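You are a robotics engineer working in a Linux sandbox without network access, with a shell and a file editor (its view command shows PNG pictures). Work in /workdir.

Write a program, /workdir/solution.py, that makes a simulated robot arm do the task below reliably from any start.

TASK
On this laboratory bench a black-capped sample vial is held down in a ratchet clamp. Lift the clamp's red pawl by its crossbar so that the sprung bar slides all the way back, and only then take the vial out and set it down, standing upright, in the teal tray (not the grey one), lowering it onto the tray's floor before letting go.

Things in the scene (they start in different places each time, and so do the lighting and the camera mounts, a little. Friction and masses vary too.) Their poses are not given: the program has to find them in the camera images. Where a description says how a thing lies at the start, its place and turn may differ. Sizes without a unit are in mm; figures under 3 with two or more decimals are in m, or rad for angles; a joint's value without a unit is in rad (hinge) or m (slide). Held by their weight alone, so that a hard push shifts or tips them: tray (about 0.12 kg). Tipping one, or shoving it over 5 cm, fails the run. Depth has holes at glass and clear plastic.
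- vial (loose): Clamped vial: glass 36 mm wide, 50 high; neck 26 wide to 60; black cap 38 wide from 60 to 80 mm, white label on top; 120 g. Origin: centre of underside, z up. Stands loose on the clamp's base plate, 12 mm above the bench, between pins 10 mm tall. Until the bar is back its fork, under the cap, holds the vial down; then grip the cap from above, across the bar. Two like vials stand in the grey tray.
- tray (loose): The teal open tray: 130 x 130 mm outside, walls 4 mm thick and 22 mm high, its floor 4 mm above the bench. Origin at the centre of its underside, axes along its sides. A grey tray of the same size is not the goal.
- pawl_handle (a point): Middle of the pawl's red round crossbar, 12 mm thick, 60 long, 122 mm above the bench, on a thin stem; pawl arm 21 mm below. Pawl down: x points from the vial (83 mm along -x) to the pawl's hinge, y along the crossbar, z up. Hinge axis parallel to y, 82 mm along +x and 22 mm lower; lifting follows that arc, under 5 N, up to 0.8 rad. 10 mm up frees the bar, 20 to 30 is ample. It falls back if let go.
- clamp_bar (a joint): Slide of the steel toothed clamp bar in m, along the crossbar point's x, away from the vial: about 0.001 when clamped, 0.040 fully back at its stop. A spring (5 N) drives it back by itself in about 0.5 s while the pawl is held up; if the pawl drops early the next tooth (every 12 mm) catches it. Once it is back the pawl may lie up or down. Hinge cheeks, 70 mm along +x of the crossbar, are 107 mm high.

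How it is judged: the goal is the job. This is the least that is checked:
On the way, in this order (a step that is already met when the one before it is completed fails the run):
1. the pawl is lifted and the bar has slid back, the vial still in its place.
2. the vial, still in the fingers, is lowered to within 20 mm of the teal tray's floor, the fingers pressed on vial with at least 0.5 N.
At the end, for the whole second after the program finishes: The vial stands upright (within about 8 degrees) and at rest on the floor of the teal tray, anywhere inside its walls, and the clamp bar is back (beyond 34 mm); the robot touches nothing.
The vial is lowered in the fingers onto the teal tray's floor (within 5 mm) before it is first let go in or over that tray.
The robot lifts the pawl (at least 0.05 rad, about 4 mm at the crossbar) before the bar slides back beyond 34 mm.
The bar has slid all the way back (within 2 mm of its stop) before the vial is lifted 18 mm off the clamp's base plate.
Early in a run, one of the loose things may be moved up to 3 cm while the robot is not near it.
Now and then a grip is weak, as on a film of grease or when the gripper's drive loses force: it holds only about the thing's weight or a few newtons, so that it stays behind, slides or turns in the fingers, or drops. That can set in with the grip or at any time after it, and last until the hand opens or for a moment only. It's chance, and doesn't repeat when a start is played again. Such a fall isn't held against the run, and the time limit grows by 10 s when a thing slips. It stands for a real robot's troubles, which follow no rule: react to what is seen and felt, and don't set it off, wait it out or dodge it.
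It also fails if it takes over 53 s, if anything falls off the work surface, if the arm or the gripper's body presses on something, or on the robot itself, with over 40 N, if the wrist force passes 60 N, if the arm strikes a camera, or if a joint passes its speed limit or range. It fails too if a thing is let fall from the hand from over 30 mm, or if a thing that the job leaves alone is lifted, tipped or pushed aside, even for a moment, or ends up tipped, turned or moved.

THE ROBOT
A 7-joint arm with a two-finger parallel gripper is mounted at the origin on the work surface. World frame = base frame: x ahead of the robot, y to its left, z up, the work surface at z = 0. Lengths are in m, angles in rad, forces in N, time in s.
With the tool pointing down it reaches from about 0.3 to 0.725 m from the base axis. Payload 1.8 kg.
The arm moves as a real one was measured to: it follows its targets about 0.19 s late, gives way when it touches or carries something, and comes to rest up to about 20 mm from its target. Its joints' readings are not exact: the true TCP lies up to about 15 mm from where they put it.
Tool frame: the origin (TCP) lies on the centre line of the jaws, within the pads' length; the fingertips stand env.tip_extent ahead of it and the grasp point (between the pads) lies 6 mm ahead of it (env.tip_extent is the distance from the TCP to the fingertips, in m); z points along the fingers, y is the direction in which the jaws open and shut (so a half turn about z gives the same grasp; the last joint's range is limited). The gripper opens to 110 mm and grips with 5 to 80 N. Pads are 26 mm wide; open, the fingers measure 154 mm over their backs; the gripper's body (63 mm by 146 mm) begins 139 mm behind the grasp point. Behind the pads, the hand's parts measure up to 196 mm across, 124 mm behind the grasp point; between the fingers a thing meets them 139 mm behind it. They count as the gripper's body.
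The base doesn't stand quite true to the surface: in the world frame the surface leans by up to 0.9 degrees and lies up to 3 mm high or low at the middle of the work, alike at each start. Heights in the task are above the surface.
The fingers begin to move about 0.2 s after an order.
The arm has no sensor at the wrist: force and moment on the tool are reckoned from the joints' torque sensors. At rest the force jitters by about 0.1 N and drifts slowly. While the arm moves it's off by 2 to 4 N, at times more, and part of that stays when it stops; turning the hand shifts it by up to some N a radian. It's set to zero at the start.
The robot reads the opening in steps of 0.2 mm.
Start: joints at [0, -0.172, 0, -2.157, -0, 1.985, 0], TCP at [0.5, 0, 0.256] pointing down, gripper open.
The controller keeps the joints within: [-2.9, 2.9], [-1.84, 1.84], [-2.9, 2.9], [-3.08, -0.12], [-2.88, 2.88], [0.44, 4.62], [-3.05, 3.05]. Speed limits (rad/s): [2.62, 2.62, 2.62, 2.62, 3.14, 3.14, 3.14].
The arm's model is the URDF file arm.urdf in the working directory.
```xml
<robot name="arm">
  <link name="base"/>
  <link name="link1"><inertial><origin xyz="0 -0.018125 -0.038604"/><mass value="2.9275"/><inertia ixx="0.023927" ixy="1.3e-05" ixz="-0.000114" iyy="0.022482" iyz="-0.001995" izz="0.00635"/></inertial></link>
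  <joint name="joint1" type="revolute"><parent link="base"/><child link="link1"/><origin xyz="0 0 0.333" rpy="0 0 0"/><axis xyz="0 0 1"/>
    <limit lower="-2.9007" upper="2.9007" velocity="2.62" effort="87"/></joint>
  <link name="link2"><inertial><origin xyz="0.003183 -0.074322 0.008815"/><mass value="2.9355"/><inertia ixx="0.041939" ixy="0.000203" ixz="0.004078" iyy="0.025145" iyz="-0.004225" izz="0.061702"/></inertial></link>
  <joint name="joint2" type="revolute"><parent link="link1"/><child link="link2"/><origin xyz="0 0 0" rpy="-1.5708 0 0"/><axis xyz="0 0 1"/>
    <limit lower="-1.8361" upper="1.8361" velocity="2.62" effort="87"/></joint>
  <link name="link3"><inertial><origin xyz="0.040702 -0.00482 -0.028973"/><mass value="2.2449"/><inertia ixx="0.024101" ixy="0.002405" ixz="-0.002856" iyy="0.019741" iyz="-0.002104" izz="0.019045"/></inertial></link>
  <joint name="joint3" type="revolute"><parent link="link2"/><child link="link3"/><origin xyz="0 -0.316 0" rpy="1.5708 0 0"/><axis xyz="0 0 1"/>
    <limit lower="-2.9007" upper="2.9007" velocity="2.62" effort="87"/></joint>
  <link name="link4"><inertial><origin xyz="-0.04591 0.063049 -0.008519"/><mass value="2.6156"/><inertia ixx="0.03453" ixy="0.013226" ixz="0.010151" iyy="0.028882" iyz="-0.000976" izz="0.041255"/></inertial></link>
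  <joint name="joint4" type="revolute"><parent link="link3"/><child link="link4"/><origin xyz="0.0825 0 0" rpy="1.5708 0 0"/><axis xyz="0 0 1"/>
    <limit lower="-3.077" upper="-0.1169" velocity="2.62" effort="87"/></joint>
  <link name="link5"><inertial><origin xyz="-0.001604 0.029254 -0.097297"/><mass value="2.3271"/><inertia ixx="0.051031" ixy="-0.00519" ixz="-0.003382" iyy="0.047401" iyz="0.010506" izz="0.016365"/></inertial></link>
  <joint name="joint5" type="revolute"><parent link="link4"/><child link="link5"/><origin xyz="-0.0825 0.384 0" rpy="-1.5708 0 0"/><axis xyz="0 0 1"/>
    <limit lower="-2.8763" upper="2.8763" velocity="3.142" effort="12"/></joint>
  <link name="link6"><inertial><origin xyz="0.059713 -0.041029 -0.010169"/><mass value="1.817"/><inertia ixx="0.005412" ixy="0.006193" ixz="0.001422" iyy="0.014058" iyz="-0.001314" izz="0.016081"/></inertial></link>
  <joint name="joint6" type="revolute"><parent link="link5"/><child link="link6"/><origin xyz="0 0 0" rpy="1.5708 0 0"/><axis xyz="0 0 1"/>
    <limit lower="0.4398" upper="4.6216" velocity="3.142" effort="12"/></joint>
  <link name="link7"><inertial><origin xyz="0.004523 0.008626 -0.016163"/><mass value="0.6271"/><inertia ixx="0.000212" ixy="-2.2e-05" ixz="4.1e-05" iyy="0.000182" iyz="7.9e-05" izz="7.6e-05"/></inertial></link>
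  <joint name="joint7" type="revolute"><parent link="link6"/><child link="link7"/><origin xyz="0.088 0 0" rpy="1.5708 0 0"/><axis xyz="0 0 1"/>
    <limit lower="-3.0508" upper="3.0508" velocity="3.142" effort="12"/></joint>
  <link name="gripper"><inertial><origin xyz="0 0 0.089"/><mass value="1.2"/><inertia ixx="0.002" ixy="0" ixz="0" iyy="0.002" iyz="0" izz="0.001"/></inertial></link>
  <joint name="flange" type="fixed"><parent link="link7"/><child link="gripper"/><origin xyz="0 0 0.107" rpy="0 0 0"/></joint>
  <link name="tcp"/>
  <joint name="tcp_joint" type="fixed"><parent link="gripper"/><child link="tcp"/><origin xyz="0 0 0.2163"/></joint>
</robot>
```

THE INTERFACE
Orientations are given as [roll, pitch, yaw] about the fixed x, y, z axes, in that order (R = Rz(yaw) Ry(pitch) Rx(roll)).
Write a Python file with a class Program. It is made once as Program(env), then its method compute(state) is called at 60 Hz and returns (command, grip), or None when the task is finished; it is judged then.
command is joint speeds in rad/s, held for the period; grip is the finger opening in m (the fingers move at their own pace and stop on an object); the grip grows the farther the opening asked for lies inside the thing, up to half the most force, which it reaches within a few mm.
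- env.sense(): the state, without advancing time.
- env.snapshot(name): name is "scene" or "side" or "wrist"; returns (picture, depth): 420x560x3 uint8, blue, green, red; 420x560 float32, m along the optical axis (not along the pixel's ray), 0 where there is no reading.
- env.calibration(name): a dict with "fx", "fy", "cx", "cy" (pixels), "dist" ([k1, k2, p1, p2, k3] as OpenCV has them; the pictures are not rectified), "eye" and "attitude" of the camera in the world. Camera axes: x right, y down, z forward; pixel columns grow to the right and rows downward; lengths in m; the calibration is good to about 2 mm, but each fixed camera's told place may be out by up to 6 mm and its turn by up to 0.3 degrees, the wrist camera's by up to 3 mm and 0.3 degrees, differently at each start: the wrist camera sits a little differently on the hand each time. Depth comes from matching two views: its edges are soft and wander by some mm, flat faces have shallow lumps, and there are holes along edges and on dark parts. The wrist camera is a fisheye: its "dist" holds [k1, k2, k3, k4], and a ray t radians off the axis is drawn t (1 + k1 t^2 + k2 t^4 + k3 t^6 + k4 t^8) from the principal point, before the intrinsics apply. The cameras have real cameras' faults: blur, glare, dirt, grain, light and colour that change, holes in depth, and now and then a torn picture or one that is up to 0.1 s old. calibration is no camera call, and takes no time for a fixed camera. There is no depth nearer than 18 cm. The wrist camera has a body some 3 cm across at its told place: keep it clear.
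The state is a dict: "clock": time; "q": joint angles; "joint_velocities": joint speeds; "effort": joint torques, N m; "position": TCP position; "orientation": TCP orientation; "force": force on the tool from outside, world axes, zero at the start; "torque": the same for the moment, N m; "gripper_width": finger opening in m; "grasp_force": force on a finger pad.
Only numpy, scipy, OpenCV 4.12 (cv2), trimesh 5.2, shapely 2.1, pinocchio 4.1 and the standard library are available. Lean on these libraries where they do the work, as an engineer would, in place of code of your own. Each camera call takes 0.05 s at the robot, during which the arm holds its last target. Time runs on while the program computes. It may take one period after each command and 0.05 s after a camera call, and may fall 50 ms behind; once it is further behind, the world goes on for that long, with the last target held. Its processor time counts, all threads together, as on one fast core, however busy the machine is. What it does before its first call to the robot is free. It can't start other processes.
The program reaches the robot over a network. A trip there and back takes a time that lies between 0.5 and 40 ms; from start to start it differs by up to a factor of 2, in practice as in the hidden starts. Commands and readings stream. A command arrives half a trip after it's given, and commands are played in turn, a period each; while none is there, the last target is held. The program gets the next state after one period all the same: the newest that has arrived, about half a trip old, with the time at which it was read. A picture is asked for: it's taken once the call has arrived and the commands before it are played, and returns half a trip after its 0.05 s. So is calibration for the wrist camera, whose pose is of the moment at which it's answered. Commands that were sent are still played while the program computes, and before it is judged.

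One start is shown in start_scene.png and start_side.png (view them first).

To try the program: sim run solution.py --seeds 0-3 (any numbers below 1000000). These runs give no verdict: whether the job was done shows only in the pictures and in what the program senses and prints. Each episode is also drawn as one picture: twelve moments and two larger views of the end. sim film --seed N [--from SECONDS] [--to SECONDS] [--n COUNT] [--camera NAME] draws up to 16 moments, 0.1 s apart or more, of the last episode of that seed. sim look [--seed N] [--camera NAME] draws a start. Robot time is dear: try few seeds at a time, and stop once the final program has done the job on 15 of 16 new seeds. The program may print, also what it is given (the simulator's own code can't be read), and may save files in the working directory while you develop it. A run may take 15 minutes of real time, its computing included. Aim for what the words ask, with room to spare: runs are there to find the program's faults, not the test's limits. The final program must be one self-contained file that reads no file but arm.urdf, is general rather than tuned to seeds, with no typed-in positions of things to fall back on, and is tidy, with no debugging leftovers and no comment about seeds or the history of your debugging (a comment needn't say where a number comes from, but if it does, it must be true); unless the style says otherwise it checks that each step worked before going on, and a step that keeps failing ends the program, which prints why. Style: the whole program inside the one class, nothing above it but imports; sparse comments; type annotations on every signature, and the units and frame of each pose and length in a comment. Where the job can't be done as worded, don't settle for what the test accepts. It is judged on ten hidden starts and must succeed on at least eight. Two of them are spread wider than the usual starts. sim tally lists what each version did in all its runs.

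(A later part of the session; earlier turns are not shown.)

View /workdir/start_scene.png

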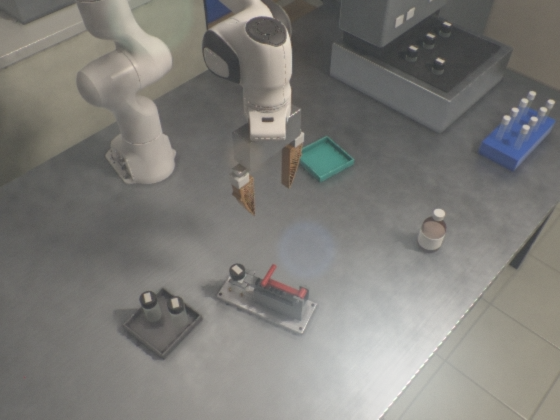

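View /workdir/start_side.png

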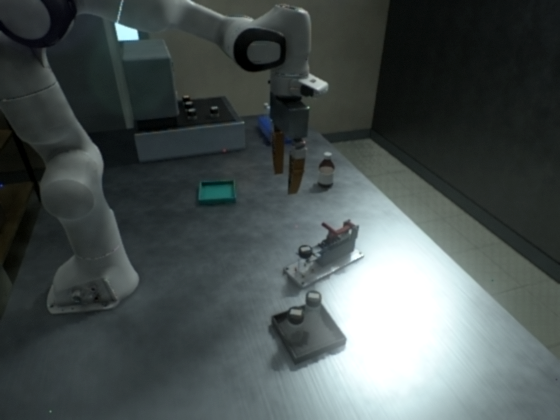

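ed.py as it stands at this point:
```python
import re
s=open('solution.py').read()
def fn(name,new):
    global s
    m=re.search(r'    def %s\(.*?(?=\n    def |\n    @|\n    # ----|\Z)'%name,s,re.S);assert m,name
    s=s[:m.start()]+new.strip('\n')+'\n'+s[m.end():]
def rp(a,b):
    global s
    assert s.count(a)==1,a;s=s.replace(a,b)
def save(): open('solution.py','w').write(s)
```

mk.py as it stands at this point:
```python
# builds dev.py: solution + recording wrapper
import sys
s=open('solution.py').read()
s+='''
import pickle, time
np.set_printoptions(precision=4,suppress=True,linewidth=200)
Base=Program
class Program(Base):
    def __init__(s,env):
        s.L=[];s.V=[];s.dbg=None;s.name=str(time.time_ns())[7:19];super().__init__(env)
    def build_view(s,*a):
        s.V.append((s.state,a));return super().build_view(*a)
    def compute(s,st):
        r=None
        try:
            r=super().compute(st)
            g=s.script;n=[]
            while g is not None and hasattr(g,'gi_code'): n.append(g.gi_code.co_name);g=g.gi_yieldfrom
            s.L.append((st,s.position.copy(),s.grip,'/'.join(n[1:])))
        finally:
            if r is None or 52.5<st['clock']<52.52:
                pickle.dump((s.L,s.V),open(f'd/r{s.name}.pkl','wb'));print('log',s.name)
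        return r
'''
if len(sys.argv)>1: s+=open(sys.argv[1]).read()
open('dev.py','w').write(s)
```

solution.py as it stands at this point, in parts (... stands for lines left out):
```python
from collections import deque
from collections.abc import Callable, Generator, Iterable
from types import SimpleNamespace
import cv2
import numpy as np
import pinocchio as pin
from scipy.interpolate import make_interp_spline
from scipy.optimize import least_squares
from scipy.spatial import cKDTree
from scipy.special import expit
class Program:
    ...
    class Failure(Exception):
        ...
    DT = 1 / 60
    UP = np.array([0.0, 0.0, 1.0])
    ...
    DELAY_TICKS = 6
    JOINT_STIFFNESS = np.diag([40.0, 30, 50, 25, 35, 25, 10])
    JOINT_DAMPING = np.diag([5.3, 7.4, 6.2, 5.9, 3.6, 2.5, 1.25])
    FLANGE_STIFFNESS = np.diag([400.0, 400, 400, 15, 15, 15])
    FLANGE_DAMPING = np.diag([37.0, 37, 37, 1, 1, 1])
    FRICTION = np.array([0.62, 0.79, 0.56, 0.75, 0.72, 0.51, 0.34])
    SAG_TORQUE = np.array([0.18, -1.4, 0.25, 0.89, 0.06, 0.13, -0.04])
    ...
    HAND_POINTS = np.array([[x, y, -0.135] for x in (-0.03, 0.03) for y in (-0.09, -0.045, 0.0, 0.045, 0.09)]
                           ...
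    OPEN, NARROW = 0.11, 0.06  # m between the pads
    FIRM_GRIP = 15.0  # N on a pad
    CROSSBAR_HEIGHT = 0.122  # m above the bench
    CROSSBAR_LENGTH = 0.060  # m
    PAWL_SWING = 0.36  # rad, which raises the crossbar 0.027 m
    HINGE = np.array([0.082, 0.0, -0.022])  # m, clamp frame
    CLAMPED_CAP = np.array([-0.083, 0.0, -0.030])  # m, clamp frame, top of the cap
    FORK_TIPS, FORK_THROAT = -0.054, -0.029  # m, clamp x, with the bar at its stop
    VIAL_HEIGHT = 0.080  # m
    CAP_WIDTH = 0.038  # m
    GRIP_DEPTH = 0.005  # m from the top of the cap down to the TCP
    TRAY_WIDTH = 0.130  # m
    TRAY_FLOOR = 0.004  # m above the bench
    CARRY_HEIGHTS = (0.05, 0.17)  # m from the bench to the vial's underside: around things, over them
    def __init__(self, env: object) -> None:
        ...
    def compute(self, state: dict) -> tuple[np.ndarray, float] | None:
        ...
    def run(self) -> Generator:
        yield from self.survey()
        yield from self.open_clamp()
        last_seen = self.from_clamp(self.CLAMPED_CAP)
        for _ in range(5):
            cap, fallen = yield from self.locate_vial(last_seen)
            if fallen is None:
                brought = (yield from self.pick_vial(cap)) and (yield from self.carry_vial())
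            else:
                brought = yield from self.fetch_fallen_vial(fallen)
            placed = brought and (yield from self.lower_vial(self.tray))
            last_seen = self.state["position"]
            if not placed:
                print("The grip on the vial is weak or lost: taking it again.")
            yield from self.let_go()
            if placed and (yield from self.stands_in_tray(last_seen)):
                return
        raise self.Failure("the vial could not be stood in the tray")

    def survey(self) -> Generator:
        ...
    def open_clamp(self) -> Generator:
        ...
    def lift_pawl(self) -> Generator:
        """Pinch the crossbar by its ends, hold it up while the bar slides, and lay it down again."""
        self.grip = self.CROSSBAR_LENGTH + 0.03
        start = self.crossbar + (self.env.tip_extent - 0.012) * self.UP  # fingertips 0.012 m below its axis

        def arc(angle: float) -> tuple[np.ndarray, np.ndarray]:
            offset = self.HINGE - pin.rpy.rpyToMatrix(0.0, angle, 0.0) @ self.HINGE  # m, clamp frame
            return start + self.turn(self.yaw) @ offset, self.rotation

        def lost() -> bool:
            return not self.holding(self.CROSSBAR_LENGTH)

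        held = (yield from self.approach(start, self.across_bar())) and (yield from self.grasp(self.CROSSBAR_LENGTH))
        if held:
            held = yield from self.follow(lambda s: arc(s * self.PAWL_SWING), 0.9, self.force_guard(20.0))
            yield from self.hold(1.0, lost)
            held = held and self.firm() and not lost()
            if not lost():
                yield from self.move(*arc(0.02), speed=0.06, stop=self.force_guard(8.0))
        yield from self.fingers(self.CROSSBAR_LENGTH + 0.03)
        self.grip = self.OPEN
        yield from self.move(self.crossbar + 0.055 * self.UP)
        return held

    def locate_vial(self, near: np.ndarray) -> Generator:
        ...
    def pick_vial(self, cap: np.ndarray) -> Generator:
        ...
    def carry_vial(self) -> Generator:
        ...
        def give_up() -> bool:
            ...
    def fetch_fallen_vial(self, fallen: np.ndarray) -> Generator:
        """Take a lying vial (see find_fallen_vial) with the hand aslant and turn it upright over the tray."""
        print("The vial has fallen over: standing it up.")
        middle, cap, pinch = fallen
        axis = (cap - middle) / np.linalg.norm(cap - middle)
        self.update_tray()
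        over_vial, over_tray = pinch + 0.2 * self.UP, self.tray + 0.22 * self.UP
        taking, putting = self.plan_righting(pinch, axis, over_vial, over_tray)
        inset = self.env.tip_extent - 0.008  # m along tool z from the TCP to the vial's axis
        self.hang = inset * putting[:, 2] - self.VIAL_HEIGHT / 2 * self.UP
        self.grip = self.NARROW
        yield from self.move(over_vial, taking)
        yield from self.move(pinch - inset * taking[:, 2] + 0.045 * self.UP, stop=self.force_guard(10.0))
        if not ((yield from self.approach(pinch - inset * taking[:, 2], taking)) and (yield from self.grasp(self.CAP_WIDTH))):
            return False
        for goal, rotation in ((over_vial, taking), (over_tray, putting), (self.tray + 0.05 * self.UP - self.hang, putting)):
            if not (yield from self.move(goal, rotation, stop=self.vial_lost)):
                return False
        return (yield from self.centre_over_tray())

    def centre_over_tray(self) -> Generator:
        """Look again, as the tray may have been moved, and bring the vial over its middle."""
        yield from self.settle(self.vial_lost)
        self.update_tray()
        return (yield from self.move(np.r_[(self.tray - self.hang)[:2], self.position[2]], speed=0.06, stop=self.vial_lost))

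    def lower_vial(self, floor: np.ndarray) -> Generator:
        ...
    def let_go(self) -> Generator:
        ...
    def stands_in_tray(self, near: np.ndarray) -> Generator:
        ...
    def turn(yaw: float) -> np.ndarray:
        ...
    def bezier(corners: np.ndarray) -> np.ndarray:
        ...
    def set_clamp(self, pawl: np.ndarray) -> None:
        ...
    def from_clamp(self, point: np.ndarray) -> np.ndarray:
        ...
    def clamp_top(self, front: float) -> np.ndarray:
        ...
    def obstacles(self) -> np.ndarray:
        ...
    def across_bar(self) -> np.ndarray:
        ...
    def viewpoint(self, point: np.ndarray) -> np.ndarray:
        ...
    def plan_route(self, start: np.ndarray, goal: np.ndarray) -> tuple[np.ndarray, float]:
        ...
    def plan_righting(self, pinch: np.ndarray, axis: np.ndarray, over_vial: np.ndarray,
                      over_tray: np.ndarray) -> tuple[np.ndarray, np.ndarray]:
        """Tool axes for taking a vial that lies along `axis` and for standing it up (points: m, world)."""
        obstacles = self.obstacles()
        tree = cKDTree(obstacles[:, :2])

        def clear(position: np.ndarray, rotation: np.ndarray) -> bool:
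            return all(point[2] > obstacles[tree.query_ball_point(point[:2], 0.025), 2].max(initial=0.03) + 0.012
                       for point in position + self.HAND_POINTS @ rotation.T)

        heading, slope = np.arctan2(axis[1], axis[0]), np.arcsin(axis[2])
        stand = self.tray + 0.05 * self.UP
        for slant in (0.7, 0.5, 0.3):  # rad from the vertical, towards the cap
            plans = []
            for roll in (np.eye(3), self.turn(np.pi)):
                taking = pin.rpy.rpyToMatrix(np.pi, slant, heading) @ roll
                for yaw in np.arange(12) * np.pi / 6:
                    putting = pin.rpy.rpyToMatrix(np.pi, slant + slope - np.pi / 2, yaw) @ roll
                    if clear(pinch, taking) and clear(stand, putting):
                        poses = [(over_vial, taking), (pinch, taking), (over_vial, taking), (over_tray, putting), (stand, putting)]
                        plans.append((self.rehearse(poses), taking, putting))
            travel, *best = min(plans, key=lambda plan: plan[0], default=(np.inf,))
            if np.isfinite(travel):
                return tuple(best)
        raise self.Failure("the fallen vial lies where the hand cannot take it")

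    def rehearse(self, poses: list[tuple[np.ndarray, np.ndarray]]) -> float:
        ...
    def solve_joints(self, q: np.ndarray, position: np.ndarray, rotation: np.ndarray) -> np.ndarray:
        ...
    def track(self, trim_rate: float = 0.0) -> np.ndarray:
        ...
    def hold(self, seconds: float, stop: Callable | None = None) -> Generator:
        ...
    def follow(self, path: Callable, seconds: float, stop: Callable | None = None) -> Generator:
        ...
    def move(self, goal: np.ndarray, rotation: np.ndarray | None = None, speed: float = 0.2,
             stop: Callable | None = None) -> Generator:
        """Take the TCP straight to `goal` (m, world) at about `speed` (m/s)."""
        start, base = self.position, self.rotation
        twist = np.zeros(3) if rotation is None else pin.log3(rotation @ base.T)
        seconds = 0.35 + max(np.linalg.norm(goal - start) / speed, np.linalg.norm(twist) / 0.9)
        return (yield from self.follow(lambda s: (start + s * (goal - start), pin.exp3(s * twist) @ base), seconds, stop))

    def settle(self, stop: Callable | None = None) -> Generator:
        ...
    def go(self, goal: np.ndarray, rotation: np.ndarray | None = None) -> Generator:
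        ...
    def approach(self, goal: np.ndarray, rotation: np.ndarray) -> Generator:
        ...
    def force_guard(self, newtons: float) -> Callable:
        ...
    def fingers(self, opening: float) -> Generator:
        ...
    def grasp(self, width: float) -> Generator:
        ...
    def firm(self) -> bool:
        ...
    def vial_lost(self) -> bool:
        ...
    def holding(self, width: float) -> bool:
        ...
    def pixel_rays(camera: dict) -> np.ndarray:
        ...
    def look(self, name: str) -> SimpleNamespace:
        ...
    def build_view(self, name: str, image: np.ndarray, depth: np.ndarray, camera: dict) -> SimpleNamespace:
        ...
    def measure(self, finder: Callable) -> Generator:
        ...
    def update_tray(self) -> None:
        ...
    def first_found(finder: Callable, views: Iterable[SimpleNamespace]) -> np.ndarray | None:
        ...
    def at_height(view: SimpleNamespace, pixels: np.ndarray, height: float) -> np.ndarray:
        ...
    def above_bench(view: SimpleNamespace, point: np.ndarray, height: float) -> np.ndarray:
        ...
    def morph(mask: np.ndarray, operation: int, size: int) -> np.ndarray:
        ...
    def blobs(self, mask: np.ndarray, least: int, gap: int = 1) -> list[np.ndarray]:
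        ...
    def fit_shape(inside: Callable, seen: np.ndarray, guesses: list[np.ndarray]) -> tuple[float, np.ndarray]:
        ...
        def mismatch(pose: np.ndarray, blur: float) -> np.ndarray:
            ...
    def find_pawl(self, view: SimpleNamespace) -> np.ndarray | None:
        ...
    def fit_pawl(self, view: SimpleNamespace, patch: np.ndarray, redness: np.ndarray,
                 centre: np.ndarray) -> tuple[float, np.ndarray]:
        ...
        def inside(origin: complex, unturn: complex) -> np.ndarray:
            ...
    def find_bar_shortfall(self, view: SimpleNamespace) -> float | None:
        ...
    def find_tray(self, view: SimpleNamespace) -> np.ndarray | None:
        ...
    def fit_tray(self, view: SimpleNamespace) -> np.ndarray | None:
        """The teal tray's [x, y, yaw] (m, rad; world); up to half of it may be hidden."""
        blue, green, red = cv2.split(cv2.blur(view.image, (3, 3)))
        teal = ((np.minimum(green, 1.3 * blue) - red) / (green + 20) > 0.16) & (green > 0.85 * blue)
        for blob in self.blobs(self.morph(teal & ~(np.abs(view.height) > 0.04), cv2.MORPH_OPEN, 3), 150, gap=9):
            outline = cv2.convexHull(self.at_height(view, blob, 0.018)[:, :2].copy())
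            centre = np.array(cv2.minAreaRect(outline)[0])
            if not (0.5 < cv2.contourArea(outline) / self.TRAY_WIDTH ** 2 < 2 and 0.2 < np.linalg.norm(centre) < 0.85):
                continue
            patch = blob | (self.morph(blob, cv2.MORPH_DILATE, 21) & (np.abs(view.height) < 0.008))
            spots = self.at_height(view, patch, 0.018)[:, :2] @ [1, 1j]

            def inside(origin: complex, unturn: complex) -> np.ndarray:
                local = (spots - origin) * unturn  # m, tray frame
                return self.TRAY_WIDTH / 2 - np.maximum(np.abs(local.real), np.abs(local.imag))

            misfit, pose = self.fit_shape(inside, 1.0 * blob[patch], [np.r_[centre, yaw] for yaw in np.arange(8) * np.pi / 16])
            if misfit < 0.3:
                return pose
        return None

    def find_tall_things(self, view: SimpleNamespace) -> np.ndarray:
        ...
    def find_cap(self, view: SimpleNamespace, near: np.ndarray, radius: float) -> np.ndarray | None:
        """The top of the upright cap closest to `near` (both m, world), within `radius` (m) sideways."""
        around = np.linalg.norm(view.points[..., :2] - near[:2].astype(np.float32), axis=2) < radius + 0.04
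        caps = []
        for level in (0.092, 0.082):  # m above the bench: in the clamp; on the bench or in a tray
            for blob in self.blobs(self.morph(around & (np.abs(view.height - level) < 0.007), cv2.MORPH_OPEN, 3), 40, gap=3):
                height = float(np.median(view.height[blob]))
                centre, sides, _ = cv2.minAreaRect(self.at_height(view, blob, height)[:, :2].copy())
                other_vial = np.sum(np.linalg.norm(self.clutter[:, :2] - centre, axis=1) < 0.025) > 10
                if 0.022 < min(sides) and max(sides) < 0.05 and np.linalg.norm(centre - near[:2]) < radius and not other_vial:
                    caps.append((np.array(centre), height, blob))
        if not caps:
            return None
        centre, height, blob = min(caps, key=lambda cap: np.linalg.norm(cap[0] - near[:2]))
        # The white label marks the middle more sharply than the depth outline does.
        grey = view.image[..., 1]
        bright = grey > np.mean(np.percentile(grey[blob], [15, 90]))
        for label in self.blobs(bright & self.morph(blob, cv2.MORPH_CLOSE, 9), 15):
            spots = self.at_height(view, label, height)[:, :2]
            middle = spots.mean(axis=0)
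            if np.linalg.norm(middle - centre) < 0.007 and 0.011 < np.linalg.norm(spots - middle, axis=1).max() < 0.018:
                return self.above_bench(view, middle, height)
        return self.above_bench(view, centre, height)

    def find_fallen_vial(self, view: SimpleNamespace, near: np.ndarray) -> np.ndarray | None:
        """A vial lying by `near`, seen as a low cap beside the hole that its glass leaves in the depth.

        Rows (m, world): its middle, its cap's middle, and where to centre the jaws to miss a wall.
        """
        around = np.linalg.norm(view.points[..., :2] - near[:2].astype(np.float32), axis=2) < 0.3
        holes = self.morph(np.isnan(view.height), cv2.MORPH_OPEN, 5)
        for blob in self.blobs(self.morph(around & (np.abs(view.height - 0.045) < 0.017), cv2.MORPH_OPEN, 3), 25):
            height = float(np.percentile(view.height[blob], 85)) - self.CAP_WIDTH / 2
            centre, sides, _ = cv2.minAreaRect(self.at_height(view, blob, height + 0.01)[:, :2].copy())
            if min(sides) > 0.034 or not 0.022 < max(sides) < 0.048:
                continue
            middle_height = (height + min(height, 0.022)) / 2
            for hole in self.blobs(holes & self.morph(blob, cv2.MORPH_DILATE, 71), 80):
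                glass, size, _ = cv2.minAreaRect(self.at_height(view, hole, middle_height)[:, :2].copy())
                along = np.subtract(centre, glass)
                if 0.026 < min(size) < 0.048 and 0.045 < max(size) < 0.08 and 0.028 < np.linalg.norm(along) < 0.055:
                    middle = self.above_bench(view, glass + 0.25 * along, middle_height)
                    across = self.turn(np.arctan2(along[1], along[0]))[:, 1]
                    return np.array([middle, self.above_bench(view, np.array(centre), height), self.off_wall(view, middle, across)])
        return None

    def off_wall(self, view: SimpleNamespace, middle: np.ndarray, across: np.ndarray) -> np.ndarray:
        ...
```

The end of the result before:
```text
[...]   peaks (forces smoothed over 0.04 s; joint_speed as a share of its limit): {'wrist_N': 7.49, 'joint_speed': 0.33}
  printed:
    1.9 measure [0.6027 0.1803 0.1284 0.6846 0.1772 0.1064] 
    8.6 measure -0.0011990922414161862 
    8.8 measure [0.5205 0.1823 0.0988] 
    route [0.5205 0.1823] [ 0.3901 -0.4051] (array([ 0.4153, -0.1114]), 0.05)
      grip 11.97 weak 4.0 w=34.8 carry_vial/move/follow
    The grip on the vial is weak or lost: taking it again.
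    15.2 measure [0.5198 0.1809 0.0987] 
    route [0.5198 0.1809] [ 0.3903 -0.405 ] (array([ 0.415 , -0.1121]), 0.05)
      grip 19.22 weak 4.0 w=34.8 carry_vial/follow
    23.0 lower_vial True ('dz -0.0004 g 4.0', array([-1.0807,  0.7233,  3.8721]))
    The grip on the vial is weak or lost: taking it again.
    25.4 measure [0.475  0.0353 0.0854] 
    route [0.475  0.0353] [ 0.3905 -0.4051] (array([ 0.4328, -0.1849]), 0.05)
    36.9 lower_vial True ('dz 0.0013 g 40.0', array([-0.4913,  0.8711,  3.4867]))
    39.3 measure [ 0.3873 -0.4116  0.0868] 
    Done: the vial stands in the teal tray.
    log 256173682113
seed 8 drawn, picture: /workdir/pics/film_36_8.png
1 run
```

```bash
cd /workdir; cat > e4.py <<'E'
from ed import *
rp("np.linalg.norm(twist) / 0.9","np.linalg.norm(twist) / 0.75")
rp('''        if not ((yield from self.approach(pinch - inset * taking[:, 2], taking)) and (yield from self.grasp(self.CAP_WIDTH))):
            return False
        for goal, rotation in ((over_vial, taking), (over_tray, putting), (self.tray + 0.05 * self.UP - self.hang, putting)):
''','''        if not ((yield from self.approach(at_vial, taking)) and (yield from self.grasp(self.CAP_WIDTH))):
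            return False
        for goal, rotation in ((over_vial, taking), (over_tray, putting), (at_tray, putting)):
''')
rp('''        self.grip = self.NARROW
''','''        at_vial, at_tray = pinch - inset * taking[:, 2], self.tray + 0.05 * self.UP - self.hang  # m, world
        self.grip = self.NARROW
''')
rp("self.move(pinch - inset * taking[:, 2] + 0.045","self.move(at_vial + 0.045")
rp("self.tray + 0.22 * self.UP\n","self.tray + 0.22 * self.UP  # m, world\n")
rp("stand = self.tray + 0.05 * self.UP\n","stand = self.tray + 0.05 * self.UP  # m, world\n")
rp("last_seen = self.from_clamp(self.CLAMPED_CAP)\n","last_seen = self.from_clamp(self.CLAMPED_CAP)  # m, world\n")
rp("# fingertips 0.012 m below its axis","# m, world: fingertips just below it")
rp('''        return (yield from self.move(np.r_[(self.tray - self.hang)[:2], self.position[2]], speed=0.06, stop=self.vial_lost))''','''        goal = np.r_[(self.tray - self.hang)[:2], self.position[2]]  # m, world
        return (yield from self.move(goal, speed=0.06, stop=self.vial_lost))''')
rp("(over_vial, taking), (over_tray, putting), (stand, putting)]","(over_vial, taking),\n                                 (over_tray, putting), (stand, putting)]")
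rp('''            misfit, pose = self.fit_shape(inside, 1.0 * blob[patch], [np.r_[centre, yaw] for yaw in np.arange(8) * np.pi / 16])''','''            guesses = [np.r_[centre, yaw] for yaw in np.arange(8) * np.pi / 16]
            misfit, pose = self.fit_shape(inside, 1.0 * blob[patch], guesses)''')
rp('''            for blob in self.blobs(self.morph(around & (np.abs(view.height - level) < 0.007), cv2.MORPH_OPEN, 3), 40, gap=3):''','''            tops = self.morph(around & (np.abs(view.height - level) < 0.007), cv2.MORPH_OPEN, 3)
            for blob in self.blobs(tops, 40, gap=3):''')
rp('''                if 0.022 < min(sides) and max(sides) < 0.05 and np''','''                cap_sized = 0.022 < min(sides) and max(sides) < 0.05
                if cap_sized and np''')
rp('''                    return np.array([middle, self.above_bench(view, np.array(centre), height), self''','''                    cap = self.above_bench(view, np.array(centre), height)
                    return np.array([middle, cap, self''')
save()
E
python3 e4.py; awk 'length>122' solution.py; wc -l solution.py; sed -n 85,250p solution.py; sim run solution.py --seeds 1000-1007
```

```text
732 solution.py
            print("Done: the vial stands in the teal tray.")
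        except self.Failure as failure:
            print(f"Stopped: {failure}.")
        return None

    # ---- The task ----

    def run(self) -> Generator:
        yield from self.survey()
        yield from self.open_clamp()
        last_seen = self.from_clamp(self.CLAMPED_CAP)  # m, world
        for _ in range(5):
            cap, fallen = yield from self.locate_vial(last_seen)
            if fallen is None:
                brought = (yield from self.pick_vial(cap)) and (yield from self.carry_vial())
            else:
                brought = yield from self.fetch_fallen_vial(fallen)
            placed = brought and (yield from self.lower_vial(self.tray))
            last_seen = self.state["position"]
            if not placed:
                print("The grip on the vial is weak or lost: taking it again.")
            yield from self.let_go()
            if placed and (yield from self.stands_in_tray(last_seen)):
                return
        raise self.Failure("the vial could not be stood in the tray")

    def survey(self) -> Generator:
        pawl = tray = None
        for shift in ([0, 0, 0], [-0.08, 0.12, 0.04], [0, -0.24, 0]):  # m, world: clears the cameras' view
            if any(shift):
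                yield from self.go(self.position + shift)
            views = [self.look(name) for name in ("wrist", "scene", "side")]
            pawl = pawl if pawl is not None else self.first_found(self.find_pawl, views)
            tray = tray if tray is not None else self.first_found(self.find_tray, [views[1], views[0], views[2]])
            if pawl is not None and tray is not None:
                self.set_clamp(pawl)
                self.tray = tray
                tall = np.vstack([self.find_tall_things(view) for view in views[:2]])
                self.clutter = tall[cKDTree(self.clamp_top(-0.1)[:, :2]).query(tall[:, :2])[0] > 0.04]
                return
        raise self.Failure(f"no camera finds the {'red pawl' if pawl is None else 'teal tray'}")

    def open_clamp(self) -> Generator:
        for _ in range(4):
            yield from self.go(self.crossbar + 0.07 * self.UP, self.across_bar())
            pawl = yield from self.measure(self.find_pawl)
            if pawl is None:
                raise self.Failure("the wrist camera does not find the pawl")
            self.set_clamp(pawl)
            if not (yield from self.lift_pawl()):
                print("The pawl was not held up: trying again.")
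                continue
            yield from self.go(self.viewpoint(self.from_clamp(self.CLAMPED_CAP)))
            shortfall = yield from self.measure(self.find_bar_shortfall)
            if shortfall is not None and shortfall < 0.007:  # m, half a tooth
                return
            print("The bar is not seen at its stop: lifting the pawl again.")
        raise self.Failure("the clamp's bar does not slide back")

    def lift_pawl(self) -> Generator:
        """Pinch the crossbar by its ends, hold it up while the bar slides, and lay it down again."""
        self.grip = self.CROSSBAR_LENGTH + 0.03
        start = self.crossbar + (self.env.tip_extent - 0.012) * self.UP  # m, world: fingertips just below it

        def arc(angle: float) -> tuple[np.ndarray, np.ndarray]:
            offset = self.HINGE - pin.rpy.rpyToMatrix(0.0, angle, 0.0) @ self.HINGE  # m, clamp frame
            return start + self.turn(self.yaw) @ offset, self.rotation

        def lost() -> bool:
            return not self.holding(self.CROSSBAR_LENGTH)

        held = (yield from self.approach(start, self.across_bar())) and (yield from self.grasp(self.CROSSBAR_LENGTH))
        if held:
            held = yield from self.follow(lambda s: arc(s * self.PAWL_SWING), 0.9, self.force_guard(20.0))
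            yield from self.hold(1.0, lost)
            held = held and self.firm() and not lost()
            if not lost():
                yield from self.move(*arc(0.02), speed=0.06, stop=self.force_guard(8.0))
        yield from self.fingers(self.CROSSBAR_LENGTH + 0.03)
        self.grip = self.OPEN
        yield from self.move(self.crossbar + 0.055 * self.UP)
        return held

    def locate_vial(self, near: np.ndarray) -> Generator:
        """Seek the vial by `near` (m, world): (find_cap's result, None) or (None, find_fallen_vial's)."""
        for back, radius in ((0.0, 0.07), (0.1, 0.2)):  # m along tool -x; m around `near`
            yield from self.go(self.viewpoint(near - back * self.rotation[:, 0]))
            views = [self.look("wrist") for _ in range(2)]
            standing = any(self.find_cap(view, near, radius) is not None for view in views)
            fallen = None if standing else self.first_found(lambda view: self.find_fallen_vial(view, near), views)
            if fallen is not None:
                yield from self.go(self.viewpoint(fallen[0] - 0.03 * self.rotation[:, 0]))
                fallen = yield from self.measure(lambda view: self.find_fallen_vial(view, near))
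                if fallen is not None:
                    return None, fallen
                yield from self.go(self.viewpoint(near))
            cap = yield from self.measure(lambda view: self.find_cap(view, near, radius))
            if cap is not None:
                return cap, None
        raise self.Failure("the vial is nowhere to be seen")

    def pick_vial(self, cap: np.ndarray) -> Generator:
        """Grip the cap whose top is at `cap` (m, world)."""
        self.grip = self.CAP_WIDTH + 0.03
        self.hang = (self.GRIP_DEPTH - self.VIAL_HEIGHT) * self.UP
        yield from self.move(np.r_[cap[:2], self.position[2] - 0.02])
        return ((yield from self.approach(cap - self.GRIP_DEPTH * self.UP, self.rotation))
                and (yield from self.grasp(self.CAP_WIDTH)))

    def carry_vial(self) -> Generator:
        """Lift the vial and bring it over the tray; set it down on the way if the grip weakens."""
        self.update_tray()
        bend, height = self.plan_route(self.position[:2], self.tray[:2])
        bench = self.crossbar[2] - self.CROSSBAR_HEIGHT  # m, world z
        corners = np.c_[[self.position[:2], bend, self.tray[:2]], [bench + height - self.hang[2]] * 3]  # m, world
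        things = cKDTree(np.vstack([self.obstacles(), self.tray])[:, :2])

        def give_up() -> bool:
            return self.vial_lost() or (not self.firm() and things.query(self.position[:2])[0] > 0.13)

        gripped_at, snagged = self.position, self.force_guard(10.0)
        if not (yield from self.move(corners[0], speed=0.06, stop=lambda: snagged() or not self.firm())):
            if not self.vial_lost():
                yield from self.approach(gripped_at, self.rotation)
            return False
        way = self.bezier(corners)
        travel = np.r_[0, np.cumsum(np.linalg.norm(np.diff(way, axis=0), axis=1) + 1e-9)]  # m along the way
        along = make_interp_spline(travel / travel[-1], way)
        if not (yield from self.follow(lambda s: (along(s), self.rotation), 0.6 + travel[-1] / 0.12, give_up)):
            if not self.vial_lost():
                yield from self.lower_vial(np.r_[self.position[:2], bench])
            return False
        return (yield from self.centre_over_tray())

    def fetch_fallen_vial(self, fallen: np.ndarray) -> Generator:
        """Take a lying vial (see find_fallen_vial) with the hand aslant and turn it upright over the tray."""
        print("The vial has fallen over: standing it up.")
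        middle, cap, pinch = fallen
        axis = (cap - middle) / np.linalg.norm(cap - middle)
        self.update_tray()
        over_vial, over_tray = pinch + 0.2 * self.UP, self.tray + 0.22 * self.UP  # m, world
        taking, putting = self.plan_righting(pinch, axis, over_vial, over_tray)
        inset = self.env.tip_extent - 0.008  # m along tool z from the TCP to the vial's axis
        self.hang = inset * putting[:, 2] - self.VIAL_HEIGHT / 2 * self.UP
        at_vial, at_tray = pinch - inset * taking[:, 2], self.tray + 0.05 * self.UP - self.hang  # m, world
        self.grip = self.NARROW
        yield from self.move(over_vial, taking)
        yield from self.move(at_vial + 0.045 * self.UP, stop=self.force_guard(10.0))
        if not ((yield from self.approach(at_vial, taking)) and (yield from self.grasp(self.CAP_WIDTH))):
            return False
        for goal, rotation in ((over_vial, taking), (over_tray, putting), (at_tray, putting)):
            if not (yield from self.move(goal, rotation, stop=self.vial_lost)):
                return False
        return (yield from self.centre_over_tray())

    def centre_over_tray(self) -> Generator:
        """Look again, as the tray may have been moved, and bring the vial over its middle."""
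        yield from self.settle(self.vial_lost)
        self.update_tray()
        goal = np.r_[(self.tray - self.hang)[:2], self.position[2]]  # m, world
        return (yield from self.move(goal, speed=0.06, stop=self.vial_lost))

    def lower_vial(self, floor: np.ndarray) -> Generator:
        """Lower the vial until the surface expected at `floor` (m, world) stops the hand."""
        touch = floor - self.hang  # m, world: the TCP at touchdown
        bumped = self.force_guard(6.0)
seed 1000: ran (22.34 s, 0.12 s of it while the program computed)
  peaks (forces smoothed over 0.04 s; joint_speed as a share of its limit): {'wrist_N': 7.13, 'joint_speed': 0.3}
  printed:
    Done: the vial stands in the teal tray.
seed 1001: ran (22.15 s, 0.13 s of it while the program computed)
  peaks (forces smoothed over 0.04 s; joint_speed as a share of its limit): {'wrist_N': 7.31, 'joint_speed': 0.3}
  printed:
    Done: the vial stands in the teal tray.
seed 1002: ran (22.42 s, 0.12 s of it while the program computed)
  peaks (forces smoothed over 0.04 s; joint_speed as a share of its limit): {'wrist_N': 7.12, 'joint_speed': 0.32}
  printed:
    Done: the vial stands in the teal tray.
seed 1003: ran (21.91 s, 0.12 s of it while the program computed)
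  peaks (forces smoothed over 0.04 s; joint_speed as a share of its limit): {'wrist_N': 6.41, 'joint_speed': 0.36}
  printed:
    Done: the vial stands in the teal tray.
seed 1004: ran (28.02 s, 0.12 s of it while the program computed)
  peaks (forces smoothed over 0.04 s; joint_speed as a share of its limit): {'wrist_N': 8.22, 'joint_speed': 0.35}
  printed:
    Done: the vial stands in the teal tray.
seed 1005: ran (22.14 s, 0.06 s of it while the program computed)
  peaks (forces smoothed over 0.04 s; joint_speed as a share of its limit): {'wrist_N': 7.17, 'joint_speed': 0.3}
  printed:
    Done: the vial stands in the teal tray.
seed 1006: ran (31.94 s, 0.12 s of it while the program computed)
  peaks (forces smoothed over 0.04 s; joint_speed as a share of its limit): {'wrist_N': 7.15, 'joint_speed': 0.3}
  printed:
    The grip on the vial is weak or lost: taking it again.
    Done: the vial stands in the teal tray.
seed 1007: ran (22.9 s, 0.11 s of it while the program computed)
  peaks (forces smoothed over 0.04 s; joint_speed as a share of its limit): {'wrist_N': 6.28, 'joint_speed': 0.38}
  printed:
    Done: the vial stands in the teal tray.
seed 1000 drawn, picture: /workdir/pics/film_44_1000.png
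seed 1001 drawn, picture: /workdir/pics/film_44_1001.png
seed 1002 drawn, picture: /workdir/pics/film_44_1002.png
seed 1003 drawn, picture: /workdir/pics/film_44_1003.png
seed 1004 drawn, picture: /workdir/pics/film_44_1004.png
seed 1005 drawn, picture: /workdir/pics/film_44_1005.png
seed 1006 drawn, picture: /workdir/pics/film_44_1006.png
seed 1007 drawn, picture: /workdir/pics/film_44_1007.png
8 run
```

```bash
cd /workdir; python3 -c "
import cv2,numpy as np
cv2.imwrite('m.png',np.vstack([cv2.imread(f'pics/film_44_{s}.png')[:675] for s in (1004,1006)]))"; python3 mk.py tr.py; sim run dev.py --seeds 1004
```

View /workdir/m.png

```text
seed 1004: ran (22.57 s, 0.11 s of it while the program computed)
  peaks (forces smoothed over 0.04 s; joint_speed as a share of its limit): {'wrist_N': 6.38, 'joint_speed': 0.35}
  printed:
    1.7 measure [0.6354 0.005  0.1302 0.7166 0.0165 0.1082] 
    8.3 measure 0.0001800768701303128 
    8.6 measure [ 0.5539 -0.0082  0.0998] 
    route [ 0.5539 -0.0082] [0.3868 0.3058] (array([0.4704, 0.1488]), 0.05)
    18.9 lower_vial True ('dz 0.0005 g 40.0', array([-0.0151,  0.3064,  2.8898]))
    21.3 measure [0.3865 0.2983 0.0951] 
    Done: the vial stands in the teal tray.
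    log 506289103801
seed 1004 drawn, picture: /workdir/pics/film_45_1004.png
1 run
```

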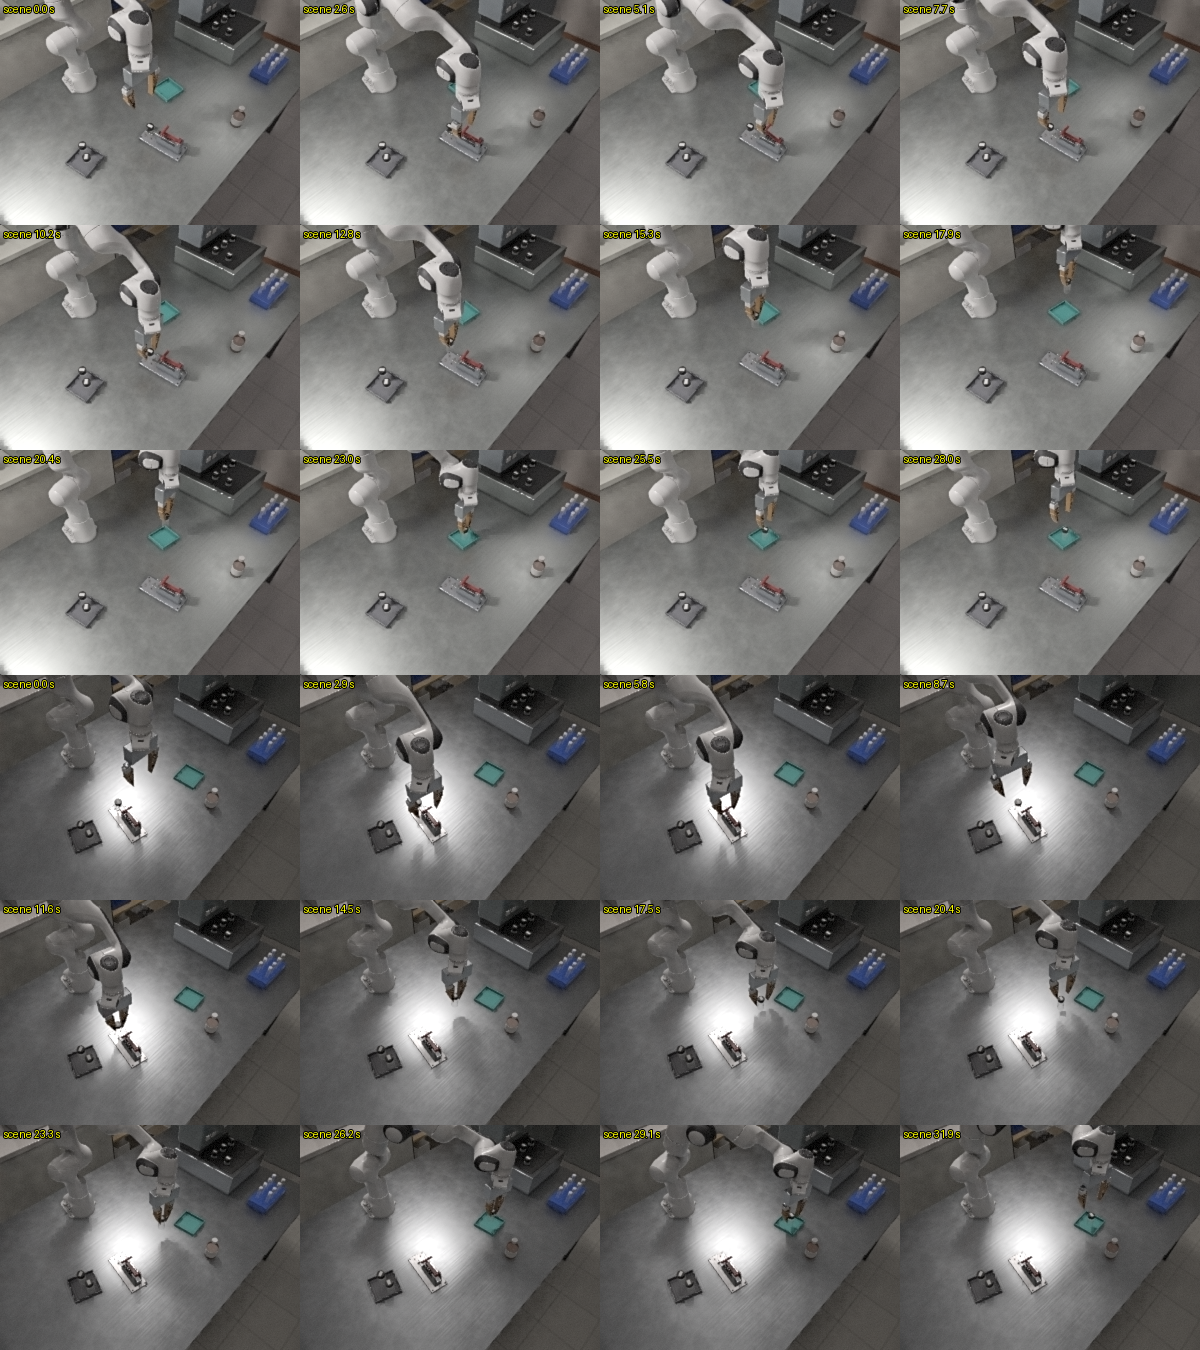

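```bash
cd /workdir; sim run solution.py --seeds 1008-1015 | grep -v drawn; python3 -c "
import cv2,numpy as np,glob
T=[]
for s in range(1000,1016):
    im=cv2.imread(sorted(glob.glob(f'pics/film_*_{s}.png'))[0]);t=np.hstack([cv2.resize(im[840:940,275:345],(154,220),interpolation=cv2.INTER_CUBIC),cv2.resize(im[790:1125,740:1130],(296,220))]);cv2.putText(t,str(s),(4,18),0,.6,(0,0,255),2);T.append(t)
cv2.imwrite('m.png',np.vstack([np.hstack(T[i:i+4]) for i in range(0,16,4)]))"; sim tally
```

View /workdir/m.png

```text
seed 1008: ran (23.17 s, 0.13 s of it while the program computed)
  peaks (forces smoothed over 0.04 s; joint_speed as a share of its limit): {'wrist_N': 6.67, 'joint_speed': 0.33}
  printed:
    Done: the vial stands in the teal tray.
seed 1009: ran (23.27 s, 0.13 s of it while the program computed)
  peaks (forces smoothed over 0.04 s; joint_speed as a share of its limit): {'wrist_N': 6.7, 'joint_speed': 0.34}
  printed:
    Done: the vial stands in the teal tray.
seed 1010: ran (21.66 s, 0.12 s of it while the program computed)
  peaks (forces smoothed over 0.04 s; joint_speed as a share of its limit): {'wrist_N': 7.1, 'joint_speed': 0.31}
  printed:
    Done: the vial stands in the teal tray.
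seed 1011: ran (22.28 s, 0.14 s of it while the program computed)
  peaks (forces smoothed over 0.04 s; joint_speed as a share of its limit): {'wrist_N': 6.54, 'joint_speed': 0.35}
  printed:
    Done: the vial stands in the teal tray.
seed 1012: ran (22.0 s, 0.12 s of it while the program computed)
  peaks (forces smoothed over 0.04 s; joint_speed as a share of its limit): {'wrist_N': 7.38, 'joint_speed': 0.3}
  printed:
    Done: the vial stands in the teal tray.
seed 1013: ran (21.58 s, 0.12 s of it while the program computed)
  peaks (forces smoothed over 0.04 s; joint_speed as a share of its limit): {'wrist_N': 7.16, 'joint_speed': 0.3}
  printed:
    Done: the vial stands in the teal tray.
seed 1014: ran (23.92 s, 0.05 s of it while the program computed)
  peaks (forces smoothed over 0.04 s; joint_speed as a share of its limit): {'wrist_N': 6.75, 'joint_speed': 0.24}
  printed:
    Done: the vial stands in the teal tray.
seed 1015: ran (21.72 s, 0.12 s of it while the program computed)
  peaks (forces smoothed over 0.04 s; joint_speed as a share of its limit): {'wrist_N': 6.77, 'joint_speed': 0.34}
  printed:
    Done: the vial stands in the teal tray.
8 run
versions 1-3: 7 runs
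version 4, p1.py: 1 runs, on seeds 2; peak wrist force 2 N, highest fall 0 mm, largest shift of a thing to be left alone 0 mm
version 5, dev.py: 4 runs, on seeds 0-3; peak wrist force 7 N, highest fall 0 mm, largest shift of a thing to be left alone 0 mm
version 6, dev.py: 8 runs, on seeds 4-11; peak wrist force 8 N, highest fall 0 mm, largest shift of a thing to be left alone 0 mm
version 7, dev.py: 4 runs, on seeds 2-5; peak wrist force 7 N, highest fall 0 mm, largest shift of a thing to be left alone 0 mm
version 8, dev.py: 4 runs, on seeds 2-5; peak wrist force 7 N, highest fall 32 mm, largest shift of a thing to be left alone 0 mm
version 9, dev.py: 4 runs, on seeds 2-5; peak wrist force 7 N, highest fall 32 mm, largest shift of a thing to be left alone 0 mm
version 10, dev.py: 1 runs, on seeds 4; peak wrist force 6 N, highest fall 23 mm, largest shift of a thing to be left alone 0 mm
version 11, dev.py: 1 runs, on seeds 12; peak wrist force 7 N, highest fall 0 mm, largest shift of a thing to be left alone 0 mm
version 12, dev.py: 1 runs, on seeds 13; peak wrist force 7 N, highest fall 16 mm, largest shift of a thing to be left alone 0 mm
version 13, dev.py: 1 runs, on seeds 8; peak wrist force 8 N, highest fall 0 mm, largest shift of a thing to be left alone 0 mm
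version 14, solution.py as it stands: 16 runs, on seeds 1000-1015; peak wrist force 8 N, highest fall 0 mm, largest shift of a thing to be left alone 0 mm
version 15, dev.py: 1 runs, on seeds 1004; peak wrist force 6 N, highest fall 0 mm, largest shift of a thing to be left alone 0 mm
```

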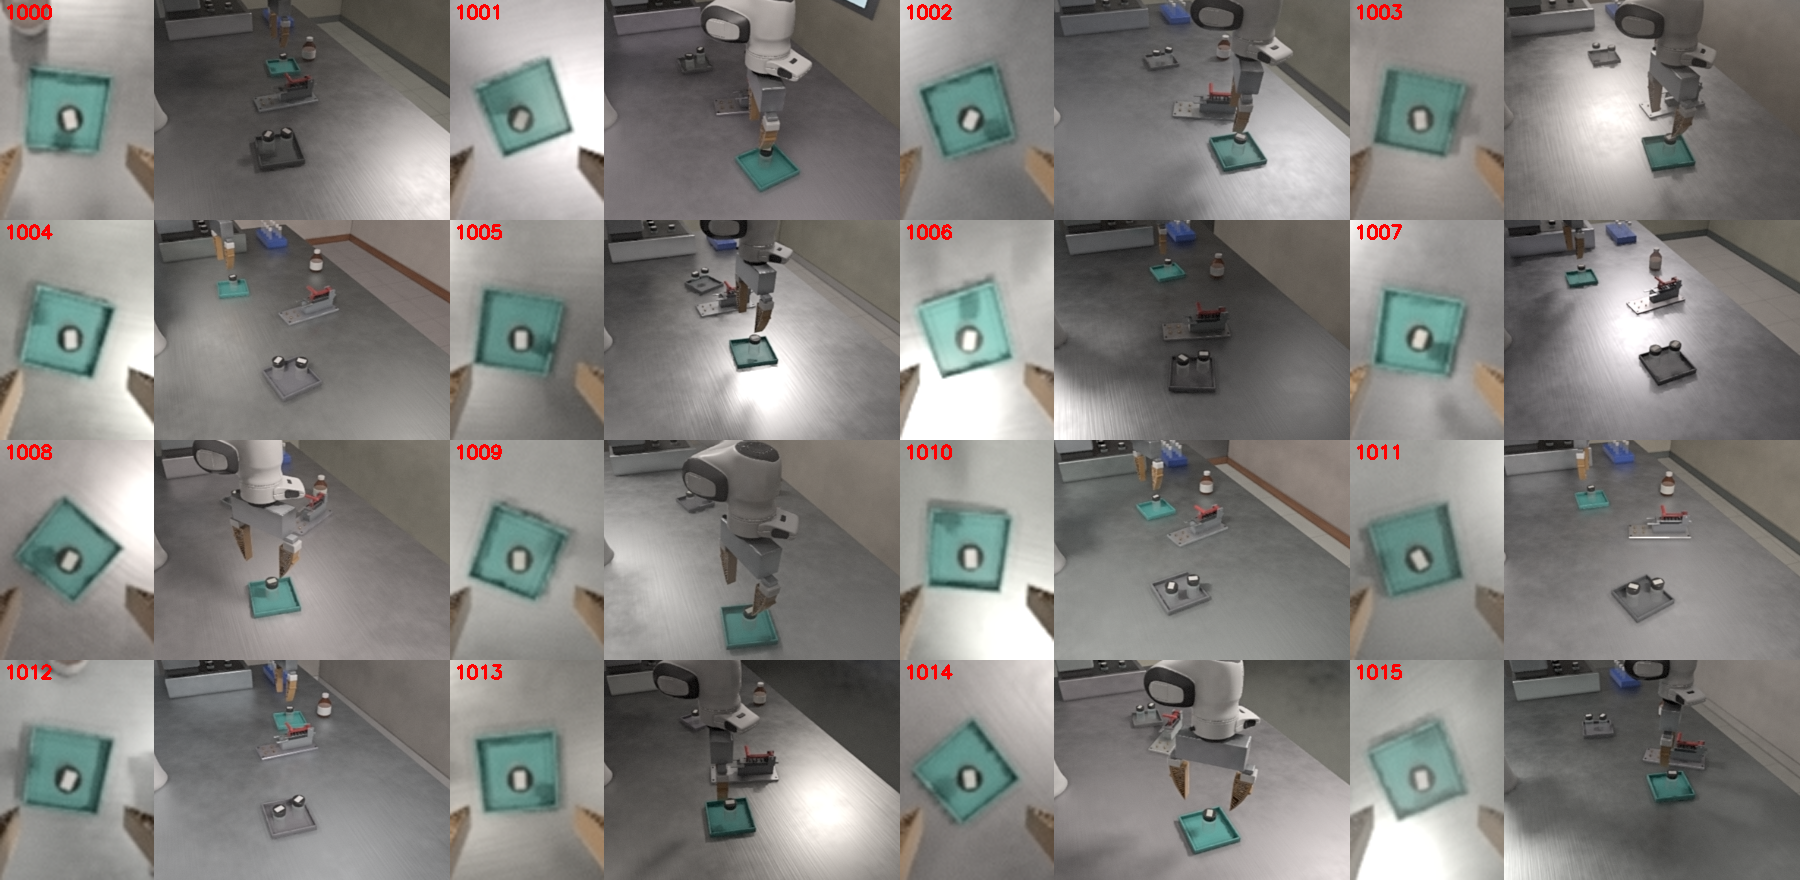

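```bash
cd /workdir; rm -rf d __pycache__ a[1-6].py e[1-4].py ed.py p0.py p1.py u.py off.py chk.py lg.py vw.py mk.py tr.py inj.py i.py i2.py i3.py dev.py v1.py m.png m2.png; ls; grep -nEi 'dbg|seed|pickle|open\(' solution.py; sim tally | grep solution
```

```text
arm.urdf
pics
solution.py
start_scene.png
start_side.png
version 14, solution.py as it stands: 16 runs, on seeds 1000-1015; peak wrist force 8 N, highest fall 0 mm, largest shift of a thing to be left alone 0 mm
```

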